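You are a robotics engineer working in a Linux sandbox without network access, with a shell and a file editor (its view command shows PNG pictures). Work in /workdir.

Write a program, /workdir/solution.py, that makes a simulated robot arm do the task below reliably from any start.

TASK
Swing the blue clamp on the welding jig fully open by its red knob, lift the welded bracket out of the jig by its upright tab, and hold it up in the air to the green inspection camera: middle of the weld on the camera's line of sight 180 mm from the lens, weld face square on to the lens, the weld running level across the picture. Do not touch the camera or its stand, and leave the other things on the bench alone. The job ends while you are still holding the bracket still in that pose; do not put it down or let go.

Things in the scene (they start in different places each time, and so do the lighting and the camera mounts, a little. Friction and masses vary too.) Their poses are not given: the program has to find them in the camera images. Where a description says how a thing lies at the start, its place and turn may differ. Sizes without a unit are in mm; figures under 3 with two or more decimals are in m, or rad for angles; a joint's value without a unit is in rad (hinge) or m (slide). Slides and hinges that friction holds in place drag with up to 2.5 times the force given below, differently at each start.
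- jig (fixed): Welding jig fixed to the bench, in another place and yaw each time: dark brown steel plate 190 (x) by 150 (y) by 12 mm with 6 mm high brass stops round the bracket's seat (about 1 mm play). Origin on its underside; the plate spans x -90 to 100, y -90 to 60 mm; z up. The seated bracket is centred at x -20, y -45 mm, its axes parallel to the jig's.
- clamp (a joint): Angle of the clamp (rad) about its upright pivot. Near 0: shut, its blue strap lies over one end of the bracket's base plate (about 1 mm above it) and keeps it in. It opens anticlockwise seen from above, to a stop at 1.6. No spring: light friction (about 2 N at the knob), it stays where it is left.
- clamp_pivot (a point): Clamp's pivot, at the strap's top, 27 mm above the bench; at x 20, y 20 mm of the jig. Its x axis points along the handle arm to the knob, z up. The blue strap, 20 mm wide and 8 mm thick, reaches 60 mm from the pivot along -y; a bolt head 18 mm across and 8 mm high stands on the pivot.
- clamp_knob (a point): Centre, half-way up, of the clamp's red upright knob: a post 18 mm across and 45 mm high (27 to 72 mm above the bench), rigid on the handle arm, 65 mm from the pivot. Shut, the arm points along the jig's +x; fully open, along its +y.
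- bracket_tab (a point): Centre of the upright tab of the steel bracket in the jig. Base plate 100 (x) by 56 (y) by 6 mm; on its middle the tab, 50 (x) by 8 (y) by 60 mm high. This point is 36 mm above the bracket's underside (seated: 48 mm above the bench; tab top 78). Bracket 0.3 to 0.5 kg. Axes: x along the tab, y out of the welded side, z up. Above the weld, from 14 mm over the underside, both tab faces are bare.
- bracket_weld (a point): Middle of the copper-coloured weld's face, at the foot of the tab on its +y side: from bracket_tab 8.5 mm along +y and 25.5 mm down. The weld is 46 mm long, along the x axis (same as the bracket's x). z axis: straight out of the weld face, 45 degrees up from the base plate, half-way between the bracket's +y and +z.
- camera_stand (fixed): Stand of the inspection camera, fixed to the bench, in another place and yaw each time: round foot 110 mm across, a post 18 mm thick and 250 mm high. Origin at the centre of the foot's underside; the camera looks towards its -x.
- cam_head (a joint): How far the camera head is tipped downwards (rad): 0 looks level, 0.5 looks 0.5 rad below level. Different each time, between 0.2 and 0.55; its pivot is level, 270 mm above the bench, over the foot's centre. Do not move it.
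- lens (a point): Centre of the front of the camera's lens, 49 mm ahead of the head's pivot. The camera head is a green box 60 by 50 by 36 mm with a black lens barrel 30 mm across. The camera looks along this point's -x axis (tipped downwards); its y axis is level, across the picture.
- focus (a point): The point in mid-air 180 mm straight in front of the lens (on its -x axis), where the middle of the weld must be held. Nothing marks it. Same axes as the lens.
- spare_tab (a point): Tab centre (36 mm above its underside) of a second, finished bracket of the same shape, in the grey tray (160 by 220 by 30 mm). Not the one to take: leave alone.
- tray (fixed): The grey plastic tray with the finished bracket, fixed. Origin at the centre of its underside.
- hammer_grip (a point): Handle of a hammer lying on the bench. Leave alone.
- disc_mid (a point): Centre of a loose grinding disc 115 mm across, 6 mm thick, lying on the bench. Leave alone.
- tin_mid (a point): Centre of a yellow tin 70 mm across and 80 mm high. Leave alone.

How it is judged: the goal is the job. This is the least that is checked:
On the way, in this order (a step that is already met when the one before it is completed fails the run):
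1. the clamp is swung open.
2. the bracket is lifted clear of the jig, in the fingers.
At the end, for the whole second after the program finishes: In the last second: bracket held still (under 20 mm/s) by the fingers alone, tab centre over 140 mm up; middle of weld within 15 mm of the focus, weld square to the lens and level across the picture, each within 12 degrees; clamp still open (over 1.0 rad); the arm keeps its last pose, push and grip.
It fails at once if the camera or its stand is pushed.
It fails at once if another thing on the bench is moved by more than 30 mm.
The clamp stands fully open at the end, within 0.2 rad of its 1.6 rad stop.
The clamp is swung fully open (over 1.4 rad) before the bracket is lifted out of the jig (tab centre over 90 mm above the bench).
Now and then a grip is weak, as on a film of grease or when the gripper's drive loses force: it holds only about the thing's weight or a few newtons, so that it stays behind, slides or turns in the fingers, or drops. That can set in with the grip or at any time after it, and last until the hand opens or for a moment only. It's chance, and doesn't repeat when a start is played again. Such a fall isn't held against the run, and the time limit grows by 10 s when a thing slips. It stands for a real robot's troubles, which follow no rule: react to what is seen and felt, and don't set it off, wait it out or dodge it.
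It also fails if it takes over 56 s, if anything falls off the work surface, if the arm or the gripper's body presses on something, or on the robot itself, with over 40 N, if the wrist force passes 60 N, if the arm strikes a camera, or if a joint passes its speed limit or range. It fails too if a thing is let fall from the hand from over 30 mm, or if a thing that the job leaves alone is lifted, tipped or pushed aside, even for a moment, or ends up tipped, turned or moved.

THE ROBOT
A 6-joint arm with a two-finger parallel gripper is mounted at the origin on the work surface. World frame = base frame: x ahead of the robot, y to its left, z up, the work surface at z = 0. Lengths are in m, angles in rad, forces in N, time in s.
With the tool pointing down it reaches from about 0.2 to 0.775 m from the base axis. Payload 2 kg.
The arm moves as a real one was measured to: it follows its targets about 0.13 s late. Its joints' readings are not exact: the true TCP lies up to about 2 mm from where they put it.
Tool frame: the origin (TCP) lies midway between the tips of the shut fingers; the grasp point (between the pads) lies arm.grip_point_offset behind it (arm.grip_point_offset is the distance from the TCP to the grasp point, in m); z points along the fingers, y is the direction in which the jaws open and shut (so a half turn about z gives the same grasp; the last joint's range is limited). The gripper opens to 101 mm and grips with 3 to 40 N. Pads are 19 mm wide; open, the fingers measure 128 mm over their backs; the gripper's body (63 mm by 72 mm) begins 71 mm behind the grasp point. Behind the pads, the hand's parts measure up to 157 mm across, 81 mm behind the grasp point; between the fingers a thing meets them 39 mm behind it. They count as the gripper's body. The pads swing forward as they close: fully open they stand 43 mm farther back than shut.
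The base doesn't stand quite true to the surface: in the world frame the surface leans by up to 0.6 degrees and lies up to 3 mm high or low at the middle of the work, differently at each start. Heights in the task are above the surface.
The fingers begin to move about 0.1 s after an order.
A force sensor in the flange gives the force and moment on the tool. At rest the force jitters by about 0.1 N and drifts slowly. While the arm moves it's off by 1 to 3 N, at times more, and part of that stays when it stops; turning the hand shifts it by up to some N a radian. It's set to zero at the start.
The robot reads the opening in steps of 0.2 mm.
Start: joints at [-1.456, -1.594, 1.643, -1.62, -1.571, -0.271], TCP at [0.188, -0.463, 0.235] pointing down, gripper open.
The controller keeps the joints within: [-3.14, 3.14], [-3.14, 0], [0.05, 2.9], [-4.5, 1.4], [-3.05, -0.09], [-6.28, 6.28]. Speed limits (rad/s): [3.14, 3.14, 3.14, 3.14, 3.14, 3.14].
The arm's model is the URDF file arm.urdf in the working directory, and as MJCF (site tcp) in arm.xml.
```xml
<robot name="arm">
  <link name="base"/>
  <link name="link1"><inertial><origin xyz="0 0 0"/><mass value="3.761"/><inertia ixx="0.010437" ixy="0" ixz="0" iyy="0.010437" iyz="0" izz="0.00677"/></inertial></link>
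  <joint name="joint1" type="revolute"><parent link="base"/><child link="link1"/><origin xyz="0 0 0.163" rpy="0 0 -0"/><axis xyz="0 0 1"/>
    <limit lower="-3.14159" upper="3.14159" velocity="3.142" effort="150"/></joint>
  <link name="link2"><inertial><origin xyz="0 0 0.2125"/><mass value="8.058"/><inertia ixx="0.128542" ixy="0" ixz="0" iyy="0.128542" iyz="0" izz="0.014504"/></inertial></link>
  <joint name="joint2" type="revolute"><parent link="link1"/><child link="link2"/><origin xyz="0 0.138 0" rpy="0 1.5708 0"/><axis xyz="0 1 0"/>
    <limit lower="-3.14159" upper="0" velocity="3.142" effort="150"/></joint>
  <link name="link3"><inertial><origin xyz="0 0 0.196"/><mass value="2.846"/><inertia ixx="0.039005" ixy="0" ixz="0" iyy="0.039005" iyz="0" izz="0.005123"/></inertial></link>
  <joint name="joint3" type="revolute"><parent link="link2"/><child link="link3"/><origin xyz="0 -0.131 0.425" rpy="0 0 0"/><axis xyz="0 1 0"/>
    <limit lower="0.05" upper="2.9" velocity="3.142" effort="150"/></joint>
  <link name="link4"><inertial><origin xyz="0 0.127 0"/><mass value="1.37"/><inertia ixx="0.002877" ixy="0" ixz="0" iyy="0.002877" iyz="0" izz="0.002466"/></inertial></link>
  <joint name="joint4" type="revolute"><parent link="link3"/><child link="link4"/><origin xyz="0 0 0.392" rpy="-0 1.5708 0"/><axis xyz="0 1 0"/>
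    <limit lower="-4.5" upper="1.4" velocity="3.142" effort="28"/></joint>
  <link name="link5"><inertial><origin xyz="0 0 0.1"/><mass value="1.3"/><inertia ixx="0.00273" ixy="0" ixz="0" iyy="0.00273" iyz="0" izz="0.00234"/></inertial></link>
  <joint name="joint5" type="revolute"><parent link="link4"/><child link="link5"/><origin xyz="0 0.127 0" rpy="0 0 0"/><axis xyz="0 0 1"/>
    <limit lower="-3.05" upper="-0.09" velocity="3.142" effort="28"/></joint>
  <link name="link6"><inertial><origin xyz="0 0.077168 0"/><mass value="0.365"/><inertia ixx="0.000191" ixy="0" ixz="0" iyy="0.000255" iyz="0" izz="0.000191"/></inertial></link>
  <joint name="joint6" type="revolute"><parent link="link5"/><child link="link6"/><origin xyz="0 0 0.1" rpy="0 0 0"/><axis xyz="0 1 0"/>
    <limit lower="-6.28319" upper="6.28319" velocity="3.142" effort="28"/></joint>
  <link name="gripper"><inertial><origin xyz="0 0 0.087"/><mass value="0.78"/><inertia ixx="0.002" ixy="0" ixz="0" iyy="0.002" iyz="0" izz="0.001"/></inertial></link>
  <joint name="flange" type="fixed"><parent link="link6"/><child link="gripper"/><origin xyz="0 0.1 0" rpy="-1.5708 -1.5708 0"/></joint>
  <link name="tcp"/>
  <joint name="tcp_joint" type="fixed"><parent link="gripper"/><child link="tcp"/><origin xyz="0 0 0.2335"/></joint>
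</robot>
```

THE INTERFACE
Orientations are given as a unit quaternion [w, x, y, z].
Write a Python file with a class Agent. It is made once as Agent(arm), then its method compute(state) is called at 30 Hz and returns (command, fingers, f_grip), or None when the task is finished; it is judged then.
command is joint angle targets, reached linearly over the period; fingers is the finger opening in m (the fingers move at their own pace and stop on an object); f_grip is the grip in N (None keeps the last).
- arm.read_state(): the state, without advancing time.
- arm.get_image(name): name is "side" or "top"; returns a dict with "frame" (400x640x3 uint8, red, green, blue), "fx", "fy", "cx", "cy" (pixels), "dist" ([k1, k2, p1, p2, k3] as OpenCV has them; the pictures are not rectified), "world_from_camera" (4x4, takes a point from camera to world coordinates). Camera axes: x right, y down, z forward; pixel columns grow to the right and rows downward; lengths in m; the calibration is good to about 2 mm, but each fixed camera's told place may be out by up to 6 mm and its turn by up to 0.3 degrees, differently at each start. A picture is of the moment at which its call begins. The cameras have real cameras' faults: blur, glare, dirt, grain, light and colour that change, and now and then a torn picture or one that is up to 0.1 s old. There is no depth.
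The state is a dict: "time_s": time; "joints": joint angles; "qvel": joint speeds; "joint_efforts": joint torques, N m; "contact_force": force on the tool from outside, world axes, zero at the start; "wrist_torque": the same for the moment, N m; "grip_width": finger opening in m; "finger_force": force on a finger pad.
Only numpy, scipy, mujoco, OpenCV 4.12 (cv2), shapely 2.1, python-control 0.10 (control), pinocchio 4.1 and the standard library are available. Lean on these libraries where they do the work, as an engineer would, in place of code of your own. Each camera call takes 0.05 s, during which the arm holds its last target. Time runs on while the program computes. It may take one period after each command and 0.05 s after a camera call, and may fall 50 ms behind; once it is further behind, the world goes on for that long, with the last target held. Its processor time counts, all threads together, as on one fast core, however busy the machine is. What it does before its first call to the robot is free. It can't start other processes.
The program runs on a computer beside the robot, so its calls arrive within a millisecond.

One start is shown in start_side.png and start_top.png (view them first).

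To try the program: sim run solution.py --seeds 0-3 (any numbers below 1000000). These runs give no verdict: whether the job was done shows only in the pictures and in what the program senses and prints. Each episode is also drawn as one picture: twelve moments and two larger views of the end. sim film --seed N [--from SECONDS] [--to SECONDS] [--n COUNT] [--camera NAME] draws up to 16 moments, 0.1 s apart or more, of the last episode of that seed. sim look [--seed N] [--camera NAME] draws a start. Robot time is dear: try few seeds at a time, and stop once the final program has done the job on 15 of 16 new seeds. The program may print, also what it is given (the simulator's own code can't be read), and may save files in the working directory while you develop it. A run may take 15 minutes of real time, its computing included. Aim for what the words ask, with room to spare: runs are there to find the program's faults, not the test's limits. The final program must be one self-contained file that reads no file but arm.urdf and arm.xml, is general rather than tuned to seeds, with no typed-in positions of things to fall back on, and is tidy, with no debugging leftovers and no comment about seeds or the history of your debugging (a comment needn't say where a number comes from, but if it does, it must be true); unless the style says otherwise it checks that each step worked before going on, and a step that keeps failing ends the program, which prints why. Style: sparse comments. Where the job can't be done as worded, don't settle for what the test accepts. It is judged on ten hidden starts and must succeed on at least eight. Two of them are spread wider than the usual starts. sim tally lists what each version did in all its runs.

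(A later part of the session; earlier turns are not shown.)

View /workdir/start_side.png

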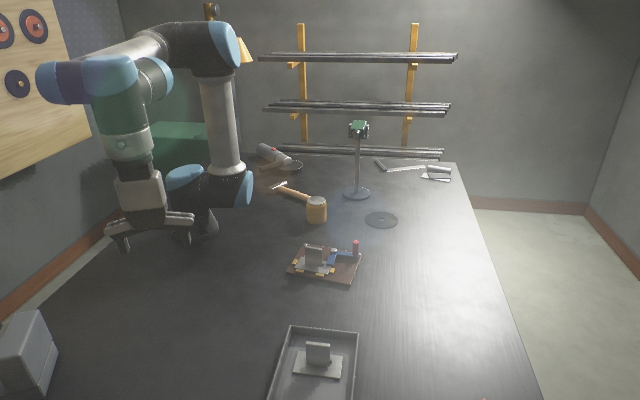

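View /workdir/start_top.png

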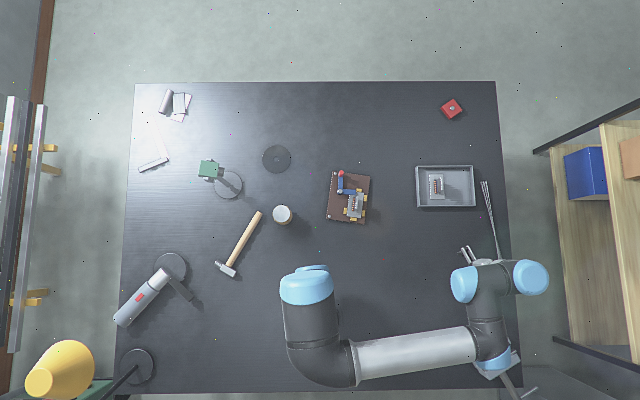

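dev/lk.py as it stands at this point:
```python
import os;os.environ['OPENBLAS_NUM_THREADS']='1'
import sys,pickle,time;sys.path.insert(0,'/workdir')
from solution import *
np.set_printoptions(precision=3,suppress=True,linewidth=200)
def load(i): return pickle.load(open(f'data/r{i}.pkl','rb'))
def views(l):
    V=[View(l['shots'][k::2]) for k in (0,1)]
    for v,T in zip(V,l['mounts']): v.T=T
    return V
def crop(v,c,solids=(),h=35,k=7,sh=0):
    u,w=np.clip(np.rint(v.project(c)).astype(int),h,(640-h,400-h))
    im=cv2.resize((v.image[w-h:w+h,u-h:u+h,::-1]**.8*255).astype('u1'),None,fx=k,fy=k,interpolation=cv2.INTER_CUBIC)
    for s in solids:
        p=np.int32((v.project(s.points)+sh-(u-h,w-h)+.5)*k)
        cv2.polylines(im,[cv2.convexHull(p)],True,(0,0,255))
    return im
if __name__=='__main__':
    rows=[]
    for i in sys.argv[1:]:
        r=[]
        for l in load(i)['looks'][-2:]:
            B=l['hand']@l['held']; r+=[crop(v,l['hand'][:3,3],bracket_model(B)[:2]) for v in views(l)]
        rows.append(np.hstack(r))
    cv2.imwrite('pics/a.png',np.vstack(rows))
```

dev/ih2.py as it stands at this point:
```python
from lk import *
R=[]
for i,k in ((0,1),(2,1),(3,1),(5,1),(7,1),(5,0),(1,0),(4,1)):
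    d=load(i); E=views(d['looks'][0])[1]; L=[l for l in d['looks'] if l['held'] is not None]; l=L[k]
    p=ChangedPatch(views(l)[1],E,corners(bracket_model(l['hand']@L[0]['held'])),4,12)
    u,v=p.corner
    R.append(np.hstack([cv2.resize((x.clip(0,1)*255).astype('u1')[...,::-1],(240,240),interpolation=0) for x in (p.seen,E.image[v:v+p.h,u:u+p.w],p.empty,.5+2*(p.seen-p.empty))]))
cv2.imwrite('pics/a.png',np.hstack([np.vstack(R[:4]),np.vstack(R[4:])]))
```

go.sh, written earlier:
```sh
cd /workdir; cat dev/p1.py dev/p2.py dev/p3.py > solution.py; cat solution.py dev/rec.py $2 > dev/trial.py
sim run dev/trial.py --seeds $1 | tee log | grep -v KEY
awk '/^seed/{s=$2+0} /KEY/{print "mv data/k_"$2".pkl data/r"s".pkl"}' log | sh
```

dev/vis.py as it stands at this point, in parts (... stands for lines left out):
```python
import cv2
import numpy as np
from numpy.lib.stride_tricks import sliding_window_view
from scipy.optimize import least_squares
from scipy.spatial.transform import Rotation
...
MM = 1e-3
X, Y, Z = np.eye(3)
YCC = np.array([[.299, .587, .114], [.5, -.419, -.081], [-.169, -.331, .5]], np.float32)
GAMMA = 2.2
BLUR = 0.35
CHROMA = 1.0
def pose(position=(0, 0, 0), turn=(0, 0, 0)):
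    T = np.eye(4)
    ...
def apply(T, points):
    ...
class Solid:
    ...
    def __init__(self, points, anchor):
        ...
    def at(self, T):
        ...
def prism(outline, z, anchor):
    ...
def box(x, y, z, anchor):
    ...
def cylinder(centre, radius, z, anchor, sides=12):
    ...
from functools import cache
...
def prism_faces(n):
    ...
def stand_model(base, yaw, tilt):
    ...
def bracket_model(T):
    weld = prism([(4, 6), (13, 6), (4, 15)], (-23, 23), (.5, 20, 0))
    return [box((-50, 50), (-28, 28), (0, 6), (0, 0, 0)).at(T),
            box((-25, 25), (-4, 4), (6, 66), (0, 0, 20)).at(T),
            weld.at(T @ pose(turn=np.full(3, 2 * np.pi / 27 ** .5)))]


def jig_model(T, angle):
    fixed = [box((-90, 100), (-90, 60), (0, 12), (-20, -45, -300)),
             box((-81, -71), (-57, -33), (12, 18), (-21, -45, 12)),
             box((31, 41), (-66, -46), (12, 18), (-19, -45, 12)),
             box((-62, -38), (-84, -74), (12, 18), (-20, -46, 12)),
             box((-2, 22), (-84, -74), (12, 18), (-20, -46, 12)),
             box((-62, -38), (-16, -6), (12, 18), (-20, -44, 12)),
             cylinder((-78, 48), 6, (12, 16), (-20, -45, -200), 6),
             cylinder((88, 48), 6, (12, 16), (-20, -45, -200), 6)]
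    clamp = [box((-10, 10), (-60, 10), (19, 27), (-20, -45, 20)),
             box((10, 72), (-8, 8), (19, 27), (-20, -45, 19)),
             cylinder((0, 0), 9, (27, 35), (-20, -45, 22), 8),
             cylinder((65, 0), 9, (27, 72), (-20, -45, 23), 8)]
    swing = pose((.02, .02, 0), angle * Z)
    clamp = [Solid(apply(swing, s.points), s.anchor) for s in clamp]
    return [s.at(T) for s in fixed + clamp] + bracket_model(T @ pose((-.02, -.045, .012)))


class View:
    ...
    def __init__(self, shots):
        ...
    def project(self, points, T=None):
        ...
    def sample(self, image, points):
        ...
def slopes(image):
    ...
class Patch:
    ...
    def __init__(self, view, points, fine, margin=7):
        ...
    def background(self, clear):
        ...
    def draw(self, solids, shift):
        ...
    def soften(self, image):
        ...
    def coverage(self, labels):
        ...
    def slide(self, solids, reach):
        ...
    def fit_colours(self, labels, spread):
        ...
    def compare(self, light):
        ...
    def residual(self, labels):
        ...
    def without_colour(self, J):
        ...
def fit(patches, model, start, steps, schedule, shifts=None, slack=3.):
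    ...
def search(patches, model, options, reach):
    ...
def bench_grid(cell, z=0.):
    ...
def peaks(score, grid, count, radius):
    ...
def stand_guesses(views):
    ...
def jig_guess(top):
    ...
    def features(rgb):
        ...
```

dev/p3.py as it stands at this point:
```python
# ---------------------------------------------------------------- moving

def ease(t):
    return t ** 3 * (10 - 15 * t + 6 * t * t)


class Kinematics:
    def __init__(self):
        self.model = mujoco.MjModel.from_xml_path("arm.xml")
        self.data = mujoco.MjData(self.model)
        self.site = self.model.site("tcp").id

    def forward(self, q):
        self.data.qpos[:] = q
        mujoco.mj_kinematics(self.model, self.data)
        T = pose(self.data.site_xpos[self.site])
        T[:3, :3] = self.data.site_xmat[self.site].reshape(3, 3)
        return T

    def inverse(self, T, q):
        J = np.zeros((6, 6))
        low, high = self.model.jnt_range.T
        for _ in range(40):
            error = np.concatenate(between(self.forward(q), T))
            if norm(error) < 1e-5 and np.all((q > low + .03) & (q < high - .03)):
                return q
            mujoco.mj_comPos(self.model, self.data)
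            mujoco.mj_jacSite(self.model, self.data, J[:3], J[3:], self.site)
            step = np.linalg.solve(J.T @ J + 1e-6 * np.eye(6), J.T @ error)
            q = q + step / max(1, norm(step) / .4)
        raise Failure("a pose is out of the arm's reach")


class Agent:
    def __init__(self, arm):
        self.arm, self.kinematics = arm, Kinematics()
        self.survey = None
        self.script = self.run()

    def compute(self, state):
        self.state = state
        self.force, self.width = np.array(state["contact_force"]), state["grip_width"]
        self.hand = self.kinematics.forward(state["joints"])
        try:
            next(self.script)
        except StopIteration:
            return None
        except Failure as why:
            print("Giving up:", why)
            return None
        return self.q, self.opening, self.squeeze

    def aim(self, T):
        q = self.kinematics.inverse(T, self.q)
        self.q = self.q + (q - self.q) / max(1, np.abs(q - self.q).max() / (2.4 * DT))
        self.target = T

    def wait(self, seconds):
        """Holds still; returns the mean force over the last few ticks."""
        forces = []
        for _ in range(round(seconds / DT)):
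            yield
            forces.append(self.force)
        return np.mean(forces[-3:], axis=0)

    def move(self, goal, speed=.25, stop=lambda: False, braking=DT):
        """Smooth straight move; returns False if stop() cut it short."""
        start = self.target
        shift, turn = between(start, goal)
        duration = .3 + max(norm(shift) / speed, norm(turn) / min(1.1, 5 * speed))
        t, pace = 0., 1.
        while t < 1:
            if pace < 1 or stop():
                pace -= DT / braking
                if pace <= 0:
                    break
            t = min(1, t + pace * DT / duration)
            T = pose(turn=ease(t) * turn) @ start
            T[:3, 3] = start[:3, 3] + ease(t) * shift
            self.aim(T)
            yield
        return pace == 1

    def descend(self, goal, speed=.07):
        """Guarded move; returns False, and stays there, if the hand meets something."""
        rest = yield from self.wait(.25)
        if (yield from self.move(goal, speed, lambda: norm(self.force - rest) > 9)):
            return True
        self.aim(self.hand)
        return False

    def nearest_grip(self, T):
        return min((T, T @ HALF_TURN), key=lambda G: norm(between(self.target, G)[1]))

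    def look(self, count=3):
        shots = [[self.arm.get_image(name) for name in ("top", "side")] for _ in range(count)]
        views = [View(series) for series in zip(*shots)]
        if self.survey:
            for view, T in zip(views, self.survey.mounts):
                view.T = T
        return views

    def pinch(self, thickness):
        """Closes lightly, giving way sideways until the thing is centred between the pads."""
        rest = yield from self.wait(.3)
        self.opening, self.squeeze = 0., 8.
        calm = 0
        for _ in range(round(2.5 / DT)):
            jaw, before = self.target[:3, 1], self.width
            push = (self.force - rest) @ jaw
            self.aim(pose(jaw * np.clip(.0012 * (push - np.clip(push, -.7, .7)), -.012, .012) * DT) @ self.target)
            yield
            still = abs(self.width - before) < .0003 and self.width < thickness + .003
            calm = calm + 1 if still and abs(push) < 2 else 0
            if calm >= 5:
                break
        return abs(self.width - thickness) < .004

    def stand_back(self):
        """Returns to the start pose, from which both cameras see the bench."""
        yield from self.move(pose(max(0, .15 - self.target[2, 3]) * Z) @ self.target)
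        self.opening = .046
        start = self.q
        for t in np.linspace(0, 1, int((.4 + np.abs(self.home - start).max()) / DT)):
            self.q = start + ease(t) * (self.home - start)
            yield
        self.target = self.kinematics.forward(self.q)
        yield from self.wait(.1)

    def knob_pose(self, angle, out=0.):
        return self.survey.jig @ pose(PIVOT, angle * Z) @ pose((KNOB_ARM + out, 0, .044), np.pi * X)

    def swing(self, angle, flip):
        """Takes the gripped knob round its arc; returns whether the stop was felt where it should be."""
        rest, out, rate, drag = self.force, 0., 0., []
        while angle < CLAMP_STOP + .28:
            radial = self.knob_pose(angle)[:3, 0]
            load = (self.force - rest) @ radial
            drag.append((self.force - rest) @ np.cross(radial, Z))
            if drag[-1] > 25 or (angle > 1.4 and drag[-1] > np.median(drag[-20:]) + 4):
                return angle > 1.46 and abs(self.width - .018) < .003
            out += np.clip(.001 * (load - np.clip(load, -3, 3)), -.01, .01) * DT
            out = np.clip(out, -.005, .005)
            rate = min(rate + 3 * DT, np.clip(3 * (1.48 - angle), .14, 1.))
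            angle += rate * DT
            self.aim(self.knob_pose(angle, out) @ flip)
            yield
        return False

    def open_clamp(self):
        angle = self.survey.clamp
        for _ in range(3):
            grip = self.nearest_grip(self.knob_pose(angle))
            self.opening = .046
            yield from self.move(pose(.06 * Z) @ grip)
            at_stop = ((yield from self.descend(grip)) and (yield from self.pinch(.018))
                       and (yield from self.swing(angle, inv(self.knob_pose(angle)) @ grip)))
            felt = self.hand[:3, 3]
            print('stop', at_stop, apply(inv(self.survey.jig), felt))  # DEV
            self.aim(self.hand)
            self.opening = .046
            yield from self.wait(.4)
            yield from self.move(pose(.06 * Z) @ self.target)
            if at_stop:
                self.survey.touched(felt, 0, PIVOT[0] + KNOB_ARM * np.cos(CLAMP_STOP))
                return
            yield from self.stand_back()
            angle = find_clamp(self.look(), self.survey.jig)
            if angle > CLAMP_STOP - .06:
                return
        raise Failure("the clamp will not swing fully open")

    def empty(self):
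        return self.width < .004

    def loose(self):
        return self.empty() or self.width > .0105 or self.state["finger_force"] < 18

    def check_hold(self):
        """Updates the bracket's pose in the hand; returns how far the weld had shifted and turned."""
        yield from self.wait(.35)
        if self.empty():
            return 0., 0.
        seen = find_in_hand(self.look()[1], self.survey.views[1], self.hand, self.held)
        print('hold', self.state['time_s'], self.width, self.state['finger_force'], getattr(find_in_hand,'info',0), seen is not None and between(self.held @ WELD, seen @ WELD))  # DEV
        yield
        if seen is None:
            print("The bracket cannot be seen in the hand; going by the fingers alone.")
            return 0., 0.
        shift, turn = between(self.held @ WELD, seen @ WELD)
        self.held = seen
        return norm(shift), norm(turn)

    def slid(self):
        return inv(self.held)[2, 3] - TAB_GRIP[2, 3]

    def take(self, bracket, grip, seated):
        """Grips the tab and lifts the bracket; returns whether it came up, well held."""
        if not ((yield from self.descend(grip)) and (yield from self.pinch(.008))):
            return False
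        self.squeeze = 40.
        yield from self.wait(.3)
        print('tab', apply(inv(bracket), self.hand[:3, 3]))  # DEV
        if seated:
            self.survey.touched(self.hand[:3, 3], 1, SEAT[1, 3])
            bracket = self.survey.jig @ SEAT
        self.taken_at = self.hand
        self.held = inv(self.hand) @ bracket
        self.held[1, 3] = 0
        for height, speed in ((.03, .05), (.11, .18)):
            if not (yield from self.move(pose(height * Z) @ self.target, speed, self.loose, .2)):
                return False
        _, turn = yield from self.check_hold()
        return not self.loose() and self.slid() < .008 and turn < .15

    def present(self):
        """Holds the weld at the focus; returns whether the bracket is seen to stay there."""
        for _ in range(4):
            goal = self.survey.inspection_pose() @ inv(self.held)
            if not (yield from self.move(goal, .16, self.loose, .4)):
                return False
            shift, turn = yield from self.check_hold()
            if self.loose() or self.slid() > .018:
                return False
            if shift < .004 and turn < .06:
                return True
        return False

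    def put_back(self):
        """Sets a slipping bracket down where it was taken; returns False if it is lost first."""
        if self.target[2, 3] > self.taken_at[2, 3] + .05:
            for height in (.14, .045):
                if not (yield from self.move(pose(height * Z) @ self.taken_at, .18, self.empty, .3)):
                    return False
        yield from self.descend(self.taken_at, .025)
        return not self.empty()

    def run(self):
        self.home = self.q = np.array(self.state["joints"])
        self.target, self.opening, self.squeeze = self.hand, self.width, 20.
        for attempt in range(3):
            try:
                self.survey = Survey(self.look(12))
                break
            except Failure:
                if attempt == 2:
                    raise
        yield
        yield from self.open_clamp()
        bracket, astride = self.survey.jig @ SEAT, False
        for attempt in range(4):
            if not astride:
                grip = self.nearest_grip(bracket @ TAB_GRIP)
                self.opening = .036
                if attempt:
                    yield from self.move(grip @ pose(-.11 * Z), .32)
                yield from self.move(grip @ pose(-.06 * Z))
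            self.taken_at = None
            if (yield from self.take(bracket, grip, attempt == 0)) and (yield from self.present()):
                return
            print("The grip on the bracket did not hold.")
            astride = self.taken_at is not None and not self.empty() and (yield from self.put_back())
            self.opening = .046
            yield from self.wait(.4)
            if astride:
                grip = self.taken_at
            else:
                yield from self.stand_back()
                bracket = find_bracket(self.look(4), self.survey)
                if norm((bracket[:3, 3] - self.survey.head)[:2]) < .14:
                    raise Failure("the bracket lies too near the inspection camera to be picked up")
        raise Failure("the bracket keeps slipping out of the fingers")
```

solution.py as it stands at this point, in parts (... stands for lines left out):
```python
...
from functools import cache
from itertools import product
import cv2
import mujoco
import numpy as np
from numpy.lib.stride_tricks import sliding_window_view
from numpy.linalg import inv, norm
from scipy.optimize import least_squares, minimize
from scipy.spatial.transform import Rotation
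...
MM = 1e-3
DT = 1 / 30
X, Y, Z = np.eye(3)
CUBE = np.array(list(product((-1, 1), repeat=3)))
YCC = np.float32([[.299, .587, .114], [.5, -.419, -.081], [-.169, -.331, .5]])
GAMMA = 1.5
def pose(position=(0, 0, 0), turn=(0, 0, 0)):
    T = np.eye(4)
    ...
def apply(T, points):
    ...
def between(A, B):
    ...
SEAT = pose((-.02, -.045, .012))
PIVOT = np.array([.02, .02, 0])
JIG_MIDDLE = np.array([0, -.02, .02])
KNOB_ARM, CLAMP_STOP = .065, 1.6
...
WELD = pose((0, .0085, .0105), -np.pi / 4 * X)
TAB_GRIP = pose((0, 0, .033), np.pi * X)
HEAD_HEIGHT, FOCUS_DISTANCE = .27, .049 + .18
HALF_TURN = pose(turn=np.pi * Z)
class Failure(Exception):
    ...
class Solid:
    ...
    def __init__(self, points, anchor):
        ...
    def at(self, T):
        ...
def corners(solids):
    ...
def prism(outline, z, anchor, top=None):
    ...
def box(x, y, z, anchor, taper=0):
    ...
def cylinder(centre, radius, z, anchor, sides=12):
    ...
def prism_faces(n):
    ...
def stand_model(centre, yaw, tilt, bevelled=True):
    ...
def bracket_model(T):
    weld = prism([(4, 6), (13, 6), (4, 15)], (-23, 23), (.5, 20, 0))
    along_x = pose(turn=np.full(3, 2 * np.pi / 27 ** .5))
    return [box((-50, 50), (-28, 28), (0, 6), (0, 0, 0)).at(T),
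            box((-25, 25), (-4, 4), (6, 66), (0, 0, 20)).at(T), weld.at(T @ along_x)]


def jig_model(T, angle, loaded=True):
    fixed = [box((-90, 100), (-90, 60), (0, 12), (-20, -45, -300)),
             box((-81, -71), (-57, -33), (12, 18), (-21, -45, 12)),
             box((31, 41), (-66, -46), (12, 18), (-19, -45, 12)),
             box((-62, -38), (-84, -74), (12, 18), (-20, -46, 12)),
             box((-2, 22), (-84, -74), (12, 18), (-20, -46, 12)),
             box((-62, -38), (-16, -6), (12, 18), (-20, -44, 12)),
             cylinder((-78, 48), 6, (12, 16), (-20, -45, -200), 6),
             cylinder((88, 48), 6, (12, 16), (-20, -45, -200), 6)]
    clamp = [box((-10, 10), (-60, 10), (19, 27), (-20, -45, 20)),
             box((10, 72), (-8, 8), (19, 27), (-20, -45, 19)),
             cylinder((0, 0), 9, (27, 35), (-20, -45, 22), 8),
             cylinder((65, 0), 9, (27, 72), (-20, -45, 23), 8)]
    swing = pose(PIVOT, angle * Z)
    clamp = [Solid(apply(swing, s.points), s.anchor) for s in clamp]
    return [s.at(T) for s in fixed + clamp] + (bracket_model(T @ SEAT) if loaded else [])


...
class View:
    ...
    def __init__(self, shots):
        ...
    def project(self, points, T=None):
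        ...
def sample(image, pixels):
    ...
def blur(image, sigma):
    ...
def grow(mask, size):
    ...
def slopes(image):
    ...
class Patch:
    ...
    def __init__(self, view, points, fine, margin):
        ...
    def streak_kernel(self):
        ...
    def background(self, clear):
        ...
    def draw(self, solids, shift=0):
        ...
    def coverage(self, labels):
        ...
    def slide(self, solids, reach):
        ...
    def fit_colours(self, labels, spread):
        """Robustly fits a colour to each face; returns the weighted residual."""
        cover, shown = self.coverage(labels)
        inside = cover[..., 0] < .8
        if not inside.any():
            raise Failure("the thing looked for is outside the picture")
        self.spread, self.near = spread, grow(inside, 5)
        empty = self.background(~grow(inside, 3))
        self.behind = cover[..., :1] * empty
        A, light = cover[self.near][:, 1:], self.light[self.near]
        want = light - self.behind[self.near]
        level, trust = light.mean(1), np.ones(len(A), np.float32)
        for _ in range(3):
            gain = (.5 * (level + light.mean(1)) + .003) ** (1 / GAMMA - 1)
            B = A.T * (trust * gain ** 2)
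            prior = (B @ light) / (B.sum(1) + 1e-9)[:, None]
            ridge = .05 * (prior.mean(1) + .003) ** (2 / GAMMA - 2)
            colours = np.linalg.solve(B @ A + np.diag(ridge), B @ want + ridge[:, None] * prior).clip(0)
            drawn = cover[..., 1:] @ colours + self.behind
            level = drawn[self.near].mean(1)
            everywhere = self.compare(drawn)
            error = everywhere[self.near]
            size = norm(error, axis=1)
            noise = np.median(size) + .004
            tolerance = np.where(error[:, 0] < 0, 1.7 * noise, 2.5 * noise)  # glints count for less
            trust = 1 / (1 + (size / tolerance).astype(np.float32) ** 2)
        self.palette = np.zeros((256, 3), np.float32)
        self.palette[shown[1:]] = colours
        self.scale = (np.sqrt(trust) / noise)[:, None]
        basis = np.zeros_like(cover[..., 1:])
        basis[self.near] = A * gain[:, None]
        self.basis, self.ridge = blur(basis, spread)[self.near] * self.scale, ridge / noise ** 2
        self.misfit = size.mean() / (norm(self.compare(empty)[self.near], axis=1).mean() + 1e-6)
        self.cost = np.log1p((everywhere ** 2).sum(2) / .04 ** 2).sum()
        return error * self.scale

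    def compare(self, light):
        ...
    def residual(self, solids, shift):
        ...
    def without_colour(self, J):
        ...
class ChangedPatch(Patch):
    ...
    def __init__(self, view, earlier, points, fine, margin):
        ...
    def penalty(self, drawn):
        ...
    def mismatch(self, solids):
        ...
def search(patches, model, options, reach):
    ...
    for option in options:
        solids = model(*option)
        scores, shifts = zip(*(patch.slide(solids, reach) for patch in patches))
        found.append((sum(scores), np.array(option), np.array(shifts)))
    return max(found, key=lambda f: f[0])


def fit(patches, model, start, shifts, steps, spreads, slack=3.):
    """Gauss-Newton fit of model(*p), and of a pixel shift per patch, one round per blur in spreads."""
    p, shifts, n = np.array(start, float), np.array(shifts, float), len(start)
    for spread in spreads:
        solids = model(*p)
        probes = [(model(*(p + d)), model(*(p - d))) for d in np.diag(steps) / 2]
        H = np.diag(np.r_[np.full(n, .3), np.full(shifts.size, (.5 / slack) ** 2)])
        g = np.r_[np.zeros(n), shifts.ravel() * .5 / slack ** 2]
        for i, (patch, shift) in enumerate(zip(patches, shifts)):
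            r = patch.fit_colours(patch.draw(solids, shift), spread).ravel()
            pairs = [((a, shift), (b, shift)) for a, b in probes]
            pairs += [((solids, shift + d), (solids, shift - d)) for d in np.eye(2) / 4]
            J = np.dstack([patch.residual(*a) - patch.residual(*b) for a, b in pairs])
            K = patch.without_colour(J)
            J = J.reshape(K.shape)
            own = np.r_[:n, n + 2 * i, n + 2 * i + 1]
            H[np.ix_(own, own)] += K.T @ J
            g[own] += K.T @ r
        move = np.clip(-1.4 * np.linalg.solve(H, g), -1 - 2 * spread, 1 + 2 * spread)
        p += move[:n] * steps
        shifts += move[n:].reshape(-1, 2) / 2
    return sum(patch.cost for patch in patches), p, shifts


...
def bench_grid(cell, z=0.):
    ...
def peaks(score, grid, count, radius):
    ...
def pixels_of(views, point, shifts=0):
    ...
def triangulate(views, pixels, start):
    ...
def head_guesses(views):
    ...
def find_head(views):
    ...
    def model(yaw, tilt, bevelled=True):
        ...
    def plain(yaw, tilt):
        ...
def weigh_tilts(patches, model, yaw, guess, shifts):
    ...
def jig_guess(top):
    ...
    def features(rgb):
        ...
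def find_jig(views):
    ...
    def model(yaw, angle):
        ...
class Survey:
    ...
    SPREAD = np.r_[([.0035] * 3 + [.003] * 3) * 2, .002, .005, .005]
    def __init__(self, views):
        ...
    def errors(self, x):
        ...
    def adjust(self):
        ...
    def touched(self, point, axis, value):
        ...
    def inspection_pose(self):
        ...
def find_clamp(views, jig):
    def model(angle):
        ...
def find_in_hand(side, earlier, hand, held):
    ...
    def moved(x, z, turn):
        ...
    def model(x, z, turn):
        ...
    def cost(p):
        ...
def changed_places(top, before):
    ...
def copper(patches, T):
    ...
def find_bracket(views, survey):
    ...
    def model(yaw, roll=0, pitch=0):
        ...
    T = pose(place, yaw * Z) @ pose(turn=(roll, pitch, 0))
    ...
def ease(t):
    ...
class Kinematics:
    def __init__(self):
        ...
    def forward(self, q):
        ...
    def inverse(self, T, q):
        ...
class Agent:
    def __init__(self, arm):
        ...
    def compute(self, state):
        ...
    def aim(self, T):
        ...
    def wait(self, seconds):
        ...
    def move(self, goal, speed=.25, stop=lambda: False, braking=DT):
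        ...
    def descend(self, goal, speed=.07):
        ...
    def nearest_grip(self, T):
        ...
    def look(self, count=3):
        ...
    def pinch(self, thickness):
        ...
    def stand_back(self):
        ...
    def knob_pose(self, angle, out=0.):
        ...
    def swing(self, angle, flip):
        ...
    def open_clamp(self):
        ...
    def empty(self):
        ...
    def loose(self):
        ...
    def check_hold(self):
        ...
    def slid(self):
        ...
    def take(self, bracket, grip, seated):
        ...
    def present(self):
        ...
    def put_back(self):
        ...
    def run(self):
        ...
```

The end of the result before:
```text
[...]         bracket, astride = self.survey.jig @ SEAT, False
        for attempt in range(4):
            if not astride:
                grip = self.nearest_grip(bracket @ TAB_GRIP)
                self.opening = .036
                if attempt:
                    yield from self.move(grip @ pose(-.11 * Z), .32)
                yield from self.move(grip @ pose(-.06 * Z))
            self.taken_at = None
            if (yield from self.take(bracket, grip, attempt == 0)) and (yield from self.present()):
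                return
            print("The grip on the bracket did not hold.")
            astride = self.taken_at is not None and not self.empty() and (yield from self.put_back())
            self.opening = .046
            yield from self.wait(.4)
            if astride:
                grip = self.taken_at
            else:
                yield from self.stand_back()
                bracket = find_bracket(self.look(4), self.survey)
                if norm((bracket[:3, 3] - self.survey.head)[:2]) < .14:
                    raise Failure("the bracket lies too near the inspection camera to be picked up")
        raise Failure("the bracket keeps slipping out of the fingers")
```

```bash
cd /workdir; python3 - <<'E'
s=open('dev/p1.py').read()
s=s.replace("def jig_model(T, angle, loaded=True)","def jig_model(T, angle)").replace("(bracket_model(T @ SEAT) if loaded else [])","bracket_model(T @ SEAT)")
s=s.replace("        self.misfit = size.mean() / (norm(self.compare(empty)[self.near], axis=1).mean() + 1e-6)\n","")
s=s.replace("        empty = self.background(~grow(inside, 3))\n        self.behind = cover[..., :1] * empty\n","        self.behind = cover[..., :1] * self.background(~grow(inside, 3))\n")
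s=s.replace("steps, spreads, slack=3.)","steps, spreads)").replace("np.full(shifts.size, (.5 / slack) ** 2)","np.full(shifts.size, .03)").replace("np.r_[np.zeros(n), shifts.ravel() * .5 / slack ** 2]","np.zeros(len(H))")
open('dev/p1.py','w').write(s)
s=open('dev/p3.py').read()
s=s.replace('["finger_force"] < 18','["finger_force"] < 25')
s=s.replace('''        for height, speed in ((.03, .05), (.11, .18)):
            if not (yield from self.move(pose(height * Z) @ self.target, speed, self.loose, .2)):
                return False
''','''        rest = self.force

        def trouble():
            return self.loose() or norm(self.force - rest) > 32

        for height, speed, braking in ((.03, .05, DT), (.11, .18, .2)):
            if not (yield from self.move(pose(height * Z) @ self.target, speed, trouble, braking)):
                return False
''')
s=s.replace("        for _ in range(4):\n            goal","        for tolerance in (.0015, .003, .004, .005):\n            goal").replace("shift < .004 and","shift < tolerance and")
s=s.replace("    def open_clamp(self):\n        angle = self.survey.clamp\n","    def open_clamp(self, angle):\n").replace("self.open_clamp()","self.open_clamp(self.survey.clamp)")
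a=s.index("                yield from self.stand_back()\n                bracket = find");b=s.index('        raise Failure("the bracket keeps')
s=s[:a]+"                bracket = yield from self.find_again()\n"+s[b:]
s=s.replace("    def run(self):",'''    def find_again(self):
        """Finds a lost bracket, reopening the clamp if the fall has knocked it back."""
        yield from self.stand_back()
        views = self.look(4)
        angle = find_clamp(views, self.survey.jig)
        print('clamp', angle)  # DEV
        if angle < CLAMP_STOP - .15:
            yield from self.open_clamp(angle)
            yield from self.stand_back()
            views = self.look(4)
        bracket = find_bracket(views, self.survey)
        if norm((bracket[:3, 3] - self.survey.head)[:2]) < .14:
            raise Failure("the bracket lies too near the inspection camera to be picked up")
        return bracket

    def run(self):''')
s=s.replace("        self.survey = None\n","        self.survey = self.held = self.taken_at = None\n")
open('dev/p3.py','w').write(s)
E
cat > dev/inj.py <<'E'

Rec=Agent
class Agent(Rec):
    n=0
    def compute(s,st):
        if 0<s.n<20 and s.kind==1: st=dict(st,finger_force=35.)
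        r=Rec.compute(s,st)
        if r is None or not s.survey: return r
        s.kind=kind=int(abs(s.looks[0]['mounts'][0][0,3])*1e6)%3
        ph=s.log[-1]['ph']; p=s.hand[:3,3]
        far=norm(p-s.survey.inspection_pose()[:3,3])
        go=ph.startswith('present') and [far<.09,far<.15,'check' in ph][kind]
        if go and s.n==0: s.n=1; print('INJECT',kind,st['time_s'],p)
        if s.n: s.n+=1
        if 0<s.n<[12,4,12][kind]: return r[0],(0 if kind==1 else .009),3.
        return r
E
for s in 12-14 20; do bash dev/go.sh $s dev/inj.py | cut -c1-260; done
```

```text
seed 12: ran (25.86 s, 3.36 s of it while the program computed)
  peaks (forces smoothed over 0.04 s; joint_speed as a share of its limit): {'wrist_N': 22.3, 'joint_speed': 0.45}
  printed:
    stop True [0.0236 0.077  0.0438]
    tab [ 0.0005 -0.0024  0.0335]
    hold 19.9667 0.006882 34.448386430740356 [2516.7463 2409.251  2848.7511] (array([-0.0003, -0.    , -0.0015]), array([ 0.    ,  0.0131, -0.    ]))
    INJECT 1 21.7917 [0.4617 0.1368 0.2129]
    hold 23.225 0.00666 45.52725791931152 [1165.2373  918.315  1616.8884] (array([0.0002, 0.    , 0.0032]), array([-0.    , -0.0072,  0.    ]))
    hold 24.225 0.00666 45.5267858505249 [ 758.4291  751.3393 1579.0171] (array([0.0001, 0.    , 0.0003]), array([ 0.    ,  0.0091, -0.    ]))
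seed 13: ran (36.56 s, 3.69 s of it while the program computed)
  peaks (forces smoothed over 0.04 s; joint_speed as a share of its limit): {'wrist_N': 17.67, 'joint_speed': 0.61}
  printed:
    stop True [0.0159 0.0846 0.0445]
    tab [ 0.0004 -0.0014  0.0334]
    hold 21.1167 0.006882 35.251933336257935 [2461.7952 2350.6217 2841.9485] (array([-0.0008, -0.    , -0.0011]), array([ 0.    ,  0.0051, -0.    ]))
    INJECT 0 22.5417 [0.551  0.0332 0.214 ]
    The grip on the bracket did not hold.
    tab [ 0.0015 -0.0015  0.0347]
    hold 31.375 0.006882 34.19658422470093 [2917.3637 2427.9044 2885.342 ] (array([-0.0003, -0.    , -0.0052]), array([ 0.    ,  0.0285, -0.    ]))
    hold 33.875 0.006882 34.12478685379028 [1326.2127 1162.3135 1792.1008] (array([0.0012, 0.    , 0.0014]), array([-0.    , -0.0069,  0.    ]))
    hold 34.875 0.006882 34.12833631038666 [1197.1757 1150.657  1813.184 ] (array([0.0004, 0.    , 0.0004]), array([-0., -0.,  0.]))
seed 14: ran (44.73 s, 5.33 s of it while the program computed)
  peaks (forces smoothed over 0.04 s; joint_speed as a share of its limit): {'wrist_N': 16.03, 'joint_speed': 0.63}
  printed:
    stop True [0.0147 0.0821 0.0443]
    tab [ 0.0004 -0.0047  0.0342]
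    hold 22.2 0.006882 36.0820609331131 [2429.9754 2286.9239 2841.1942] (array([-0.0049,  0.    , -0.0008]), array([ 0.    , -0.043 , -0.0001]))
    INJECT 0 24.0417 [0.5524 0.1073 0.194 ]
    The grip on the bracket did not hold.
    clamp 1.6099769788823128
    cand 0.19762935489416122 [ 0.6056 -0.1184  0.0016] 0.8
    cand 0.6049359440803528 [ 0.5405  0.2464 -0.0023] 1.12
    cand 0.13003012211993337 [ 0.2241 -0.5647 -0.0113] 0.8
    cand 0.33585982024669647 [0.5363 0.2281 0.0035] 1.12
    found [ 0.5413  0.2457 -0.0019] 4.286222146847449 -0.003876443438051362 0.0008763856934083142 0.79196334 -0.5786478
    tab [-0.0002  0.0003  0.0335]
    hold 36.9667 0.006882 36.62941932678223 [1203.2221 1078.3404 1393.4753] (array([ 0.0045, -0.    , -0.0023]), array([-0.    ,  0.0049, -0.    ]))
    hold 40.1667 0.006882 36.63420617580414 [1214.3918 1055.0023 1209.0913] (array([-0.0182, -0.    , -0.0054]), array([ 0.    , -0.3464,  0.0003]))
    hold 41.6167 0.006882 36.68854236602783 [1084.9293  837.9605 1288.2708] (array([0.007 , 0.    , 0.0057]), array([-0.    ,  0.3241, -0.0003]))
    hold 43.0167 0.006882 36.667354702949524 [1036.2638  976.2339 1297.214 ] (array([-0.0002,  0.    ,  0.0023]), array([-0.    ,  0.0124, -0.    ]))
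seed 12 drawn, picture: /workdir/pics/film_39_12.png
seed 13 drawn, picture: /workdir/pics/film_39_13.png
seed 14 drawn, picture: /workdir/pics/film_39_14.png
3 run
seed 20: ran (42.45 s, 4.32 s of it while the program computed)
  peaks (forces smoothed over 0.04 s; joint_speed as a share of its limit): {'wrist_N': 22.57, 'joint_speed': 0.62}
  printed:
    stop True [0.0187 0.0849 0.0438]
    tab [0.0002 0.     0.0332]
    hold 20.45 0.006882 34.674022793769836 [2329.7707 2300.2423 3815.5944] (array([0.0003, 0.    , 0.0002]), array([ 0.    , -0.0035,  0.    ]))
    INJECT 2 24.4167 [0.3953 0.2668 0.222 ]
    hold 24.75 0.009102 2.1889699948587804 [ 999.9896  812.8987 1220.4104] (array([0.0016, 0.    , 0.0062]), array([ 0.    , -0.0088,  0.    ]))
    The grip on the bracket did not hold.
    tab [ 0.0003 -0.0001  0.0334]
    hold 35.45 0.006882 34.81173098087311 [2169.4112 2132.2262 3867.697 ] (array([-0.0006,  0.    ,  0.0003]), array([ 0.    , -0.0003,  0.    ]))
    hold 39.7583 0.006882 34.90454614162445 [ 963.9024  884.7212 1343.8894] (array([ 0.0021, -0.    , -0.0002]), array([ 0.    , -0.0136,  0.    ]))
    hold 40.7583 0.006882 34.904526472091675 [ 915.4395  902.9107 1333.1927] (array([ 0.0006, -0.    , -0.0002]), array([-0.    ,  0.0068, -0.    ]))
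seed 20 drawn, picture: /workdir/pics/film_40_20.png
1 run
```

```bash
cd /workdir; cat > dev/ih2.py <<'E'
from lk import *
R=[]
for i,k in eval(sys.argv[1]):
    d=load(i); E=views(d['looks'][0])[1]; l=d['looks'][k]; v=views(l)[1]
    p=ChangedPatch(v,E,corners(bracket_model(l['hand']@l['held'])),4,9)
    s=find_in_hand(v,E,l['hand'],l['held'])
    R.append(np.vstack([crop(v,l['hand'][:3,3],bracket_model(l['hand']@s)[:2]),cv2.resize(((.5+2*(p.seen-p.empty.reshape(p.seen.shape))).clip(0,1)*255).astype('u1')[...,::-1],(490,490),interpolation=0)]))
cv2.imwrite('pics/a.png',np.hstack(R))
E
python3 dev/ih2.py "(13,-3),(14,-4),(14,-3),(14,-1)"
```

View /workdir/pics/a.png

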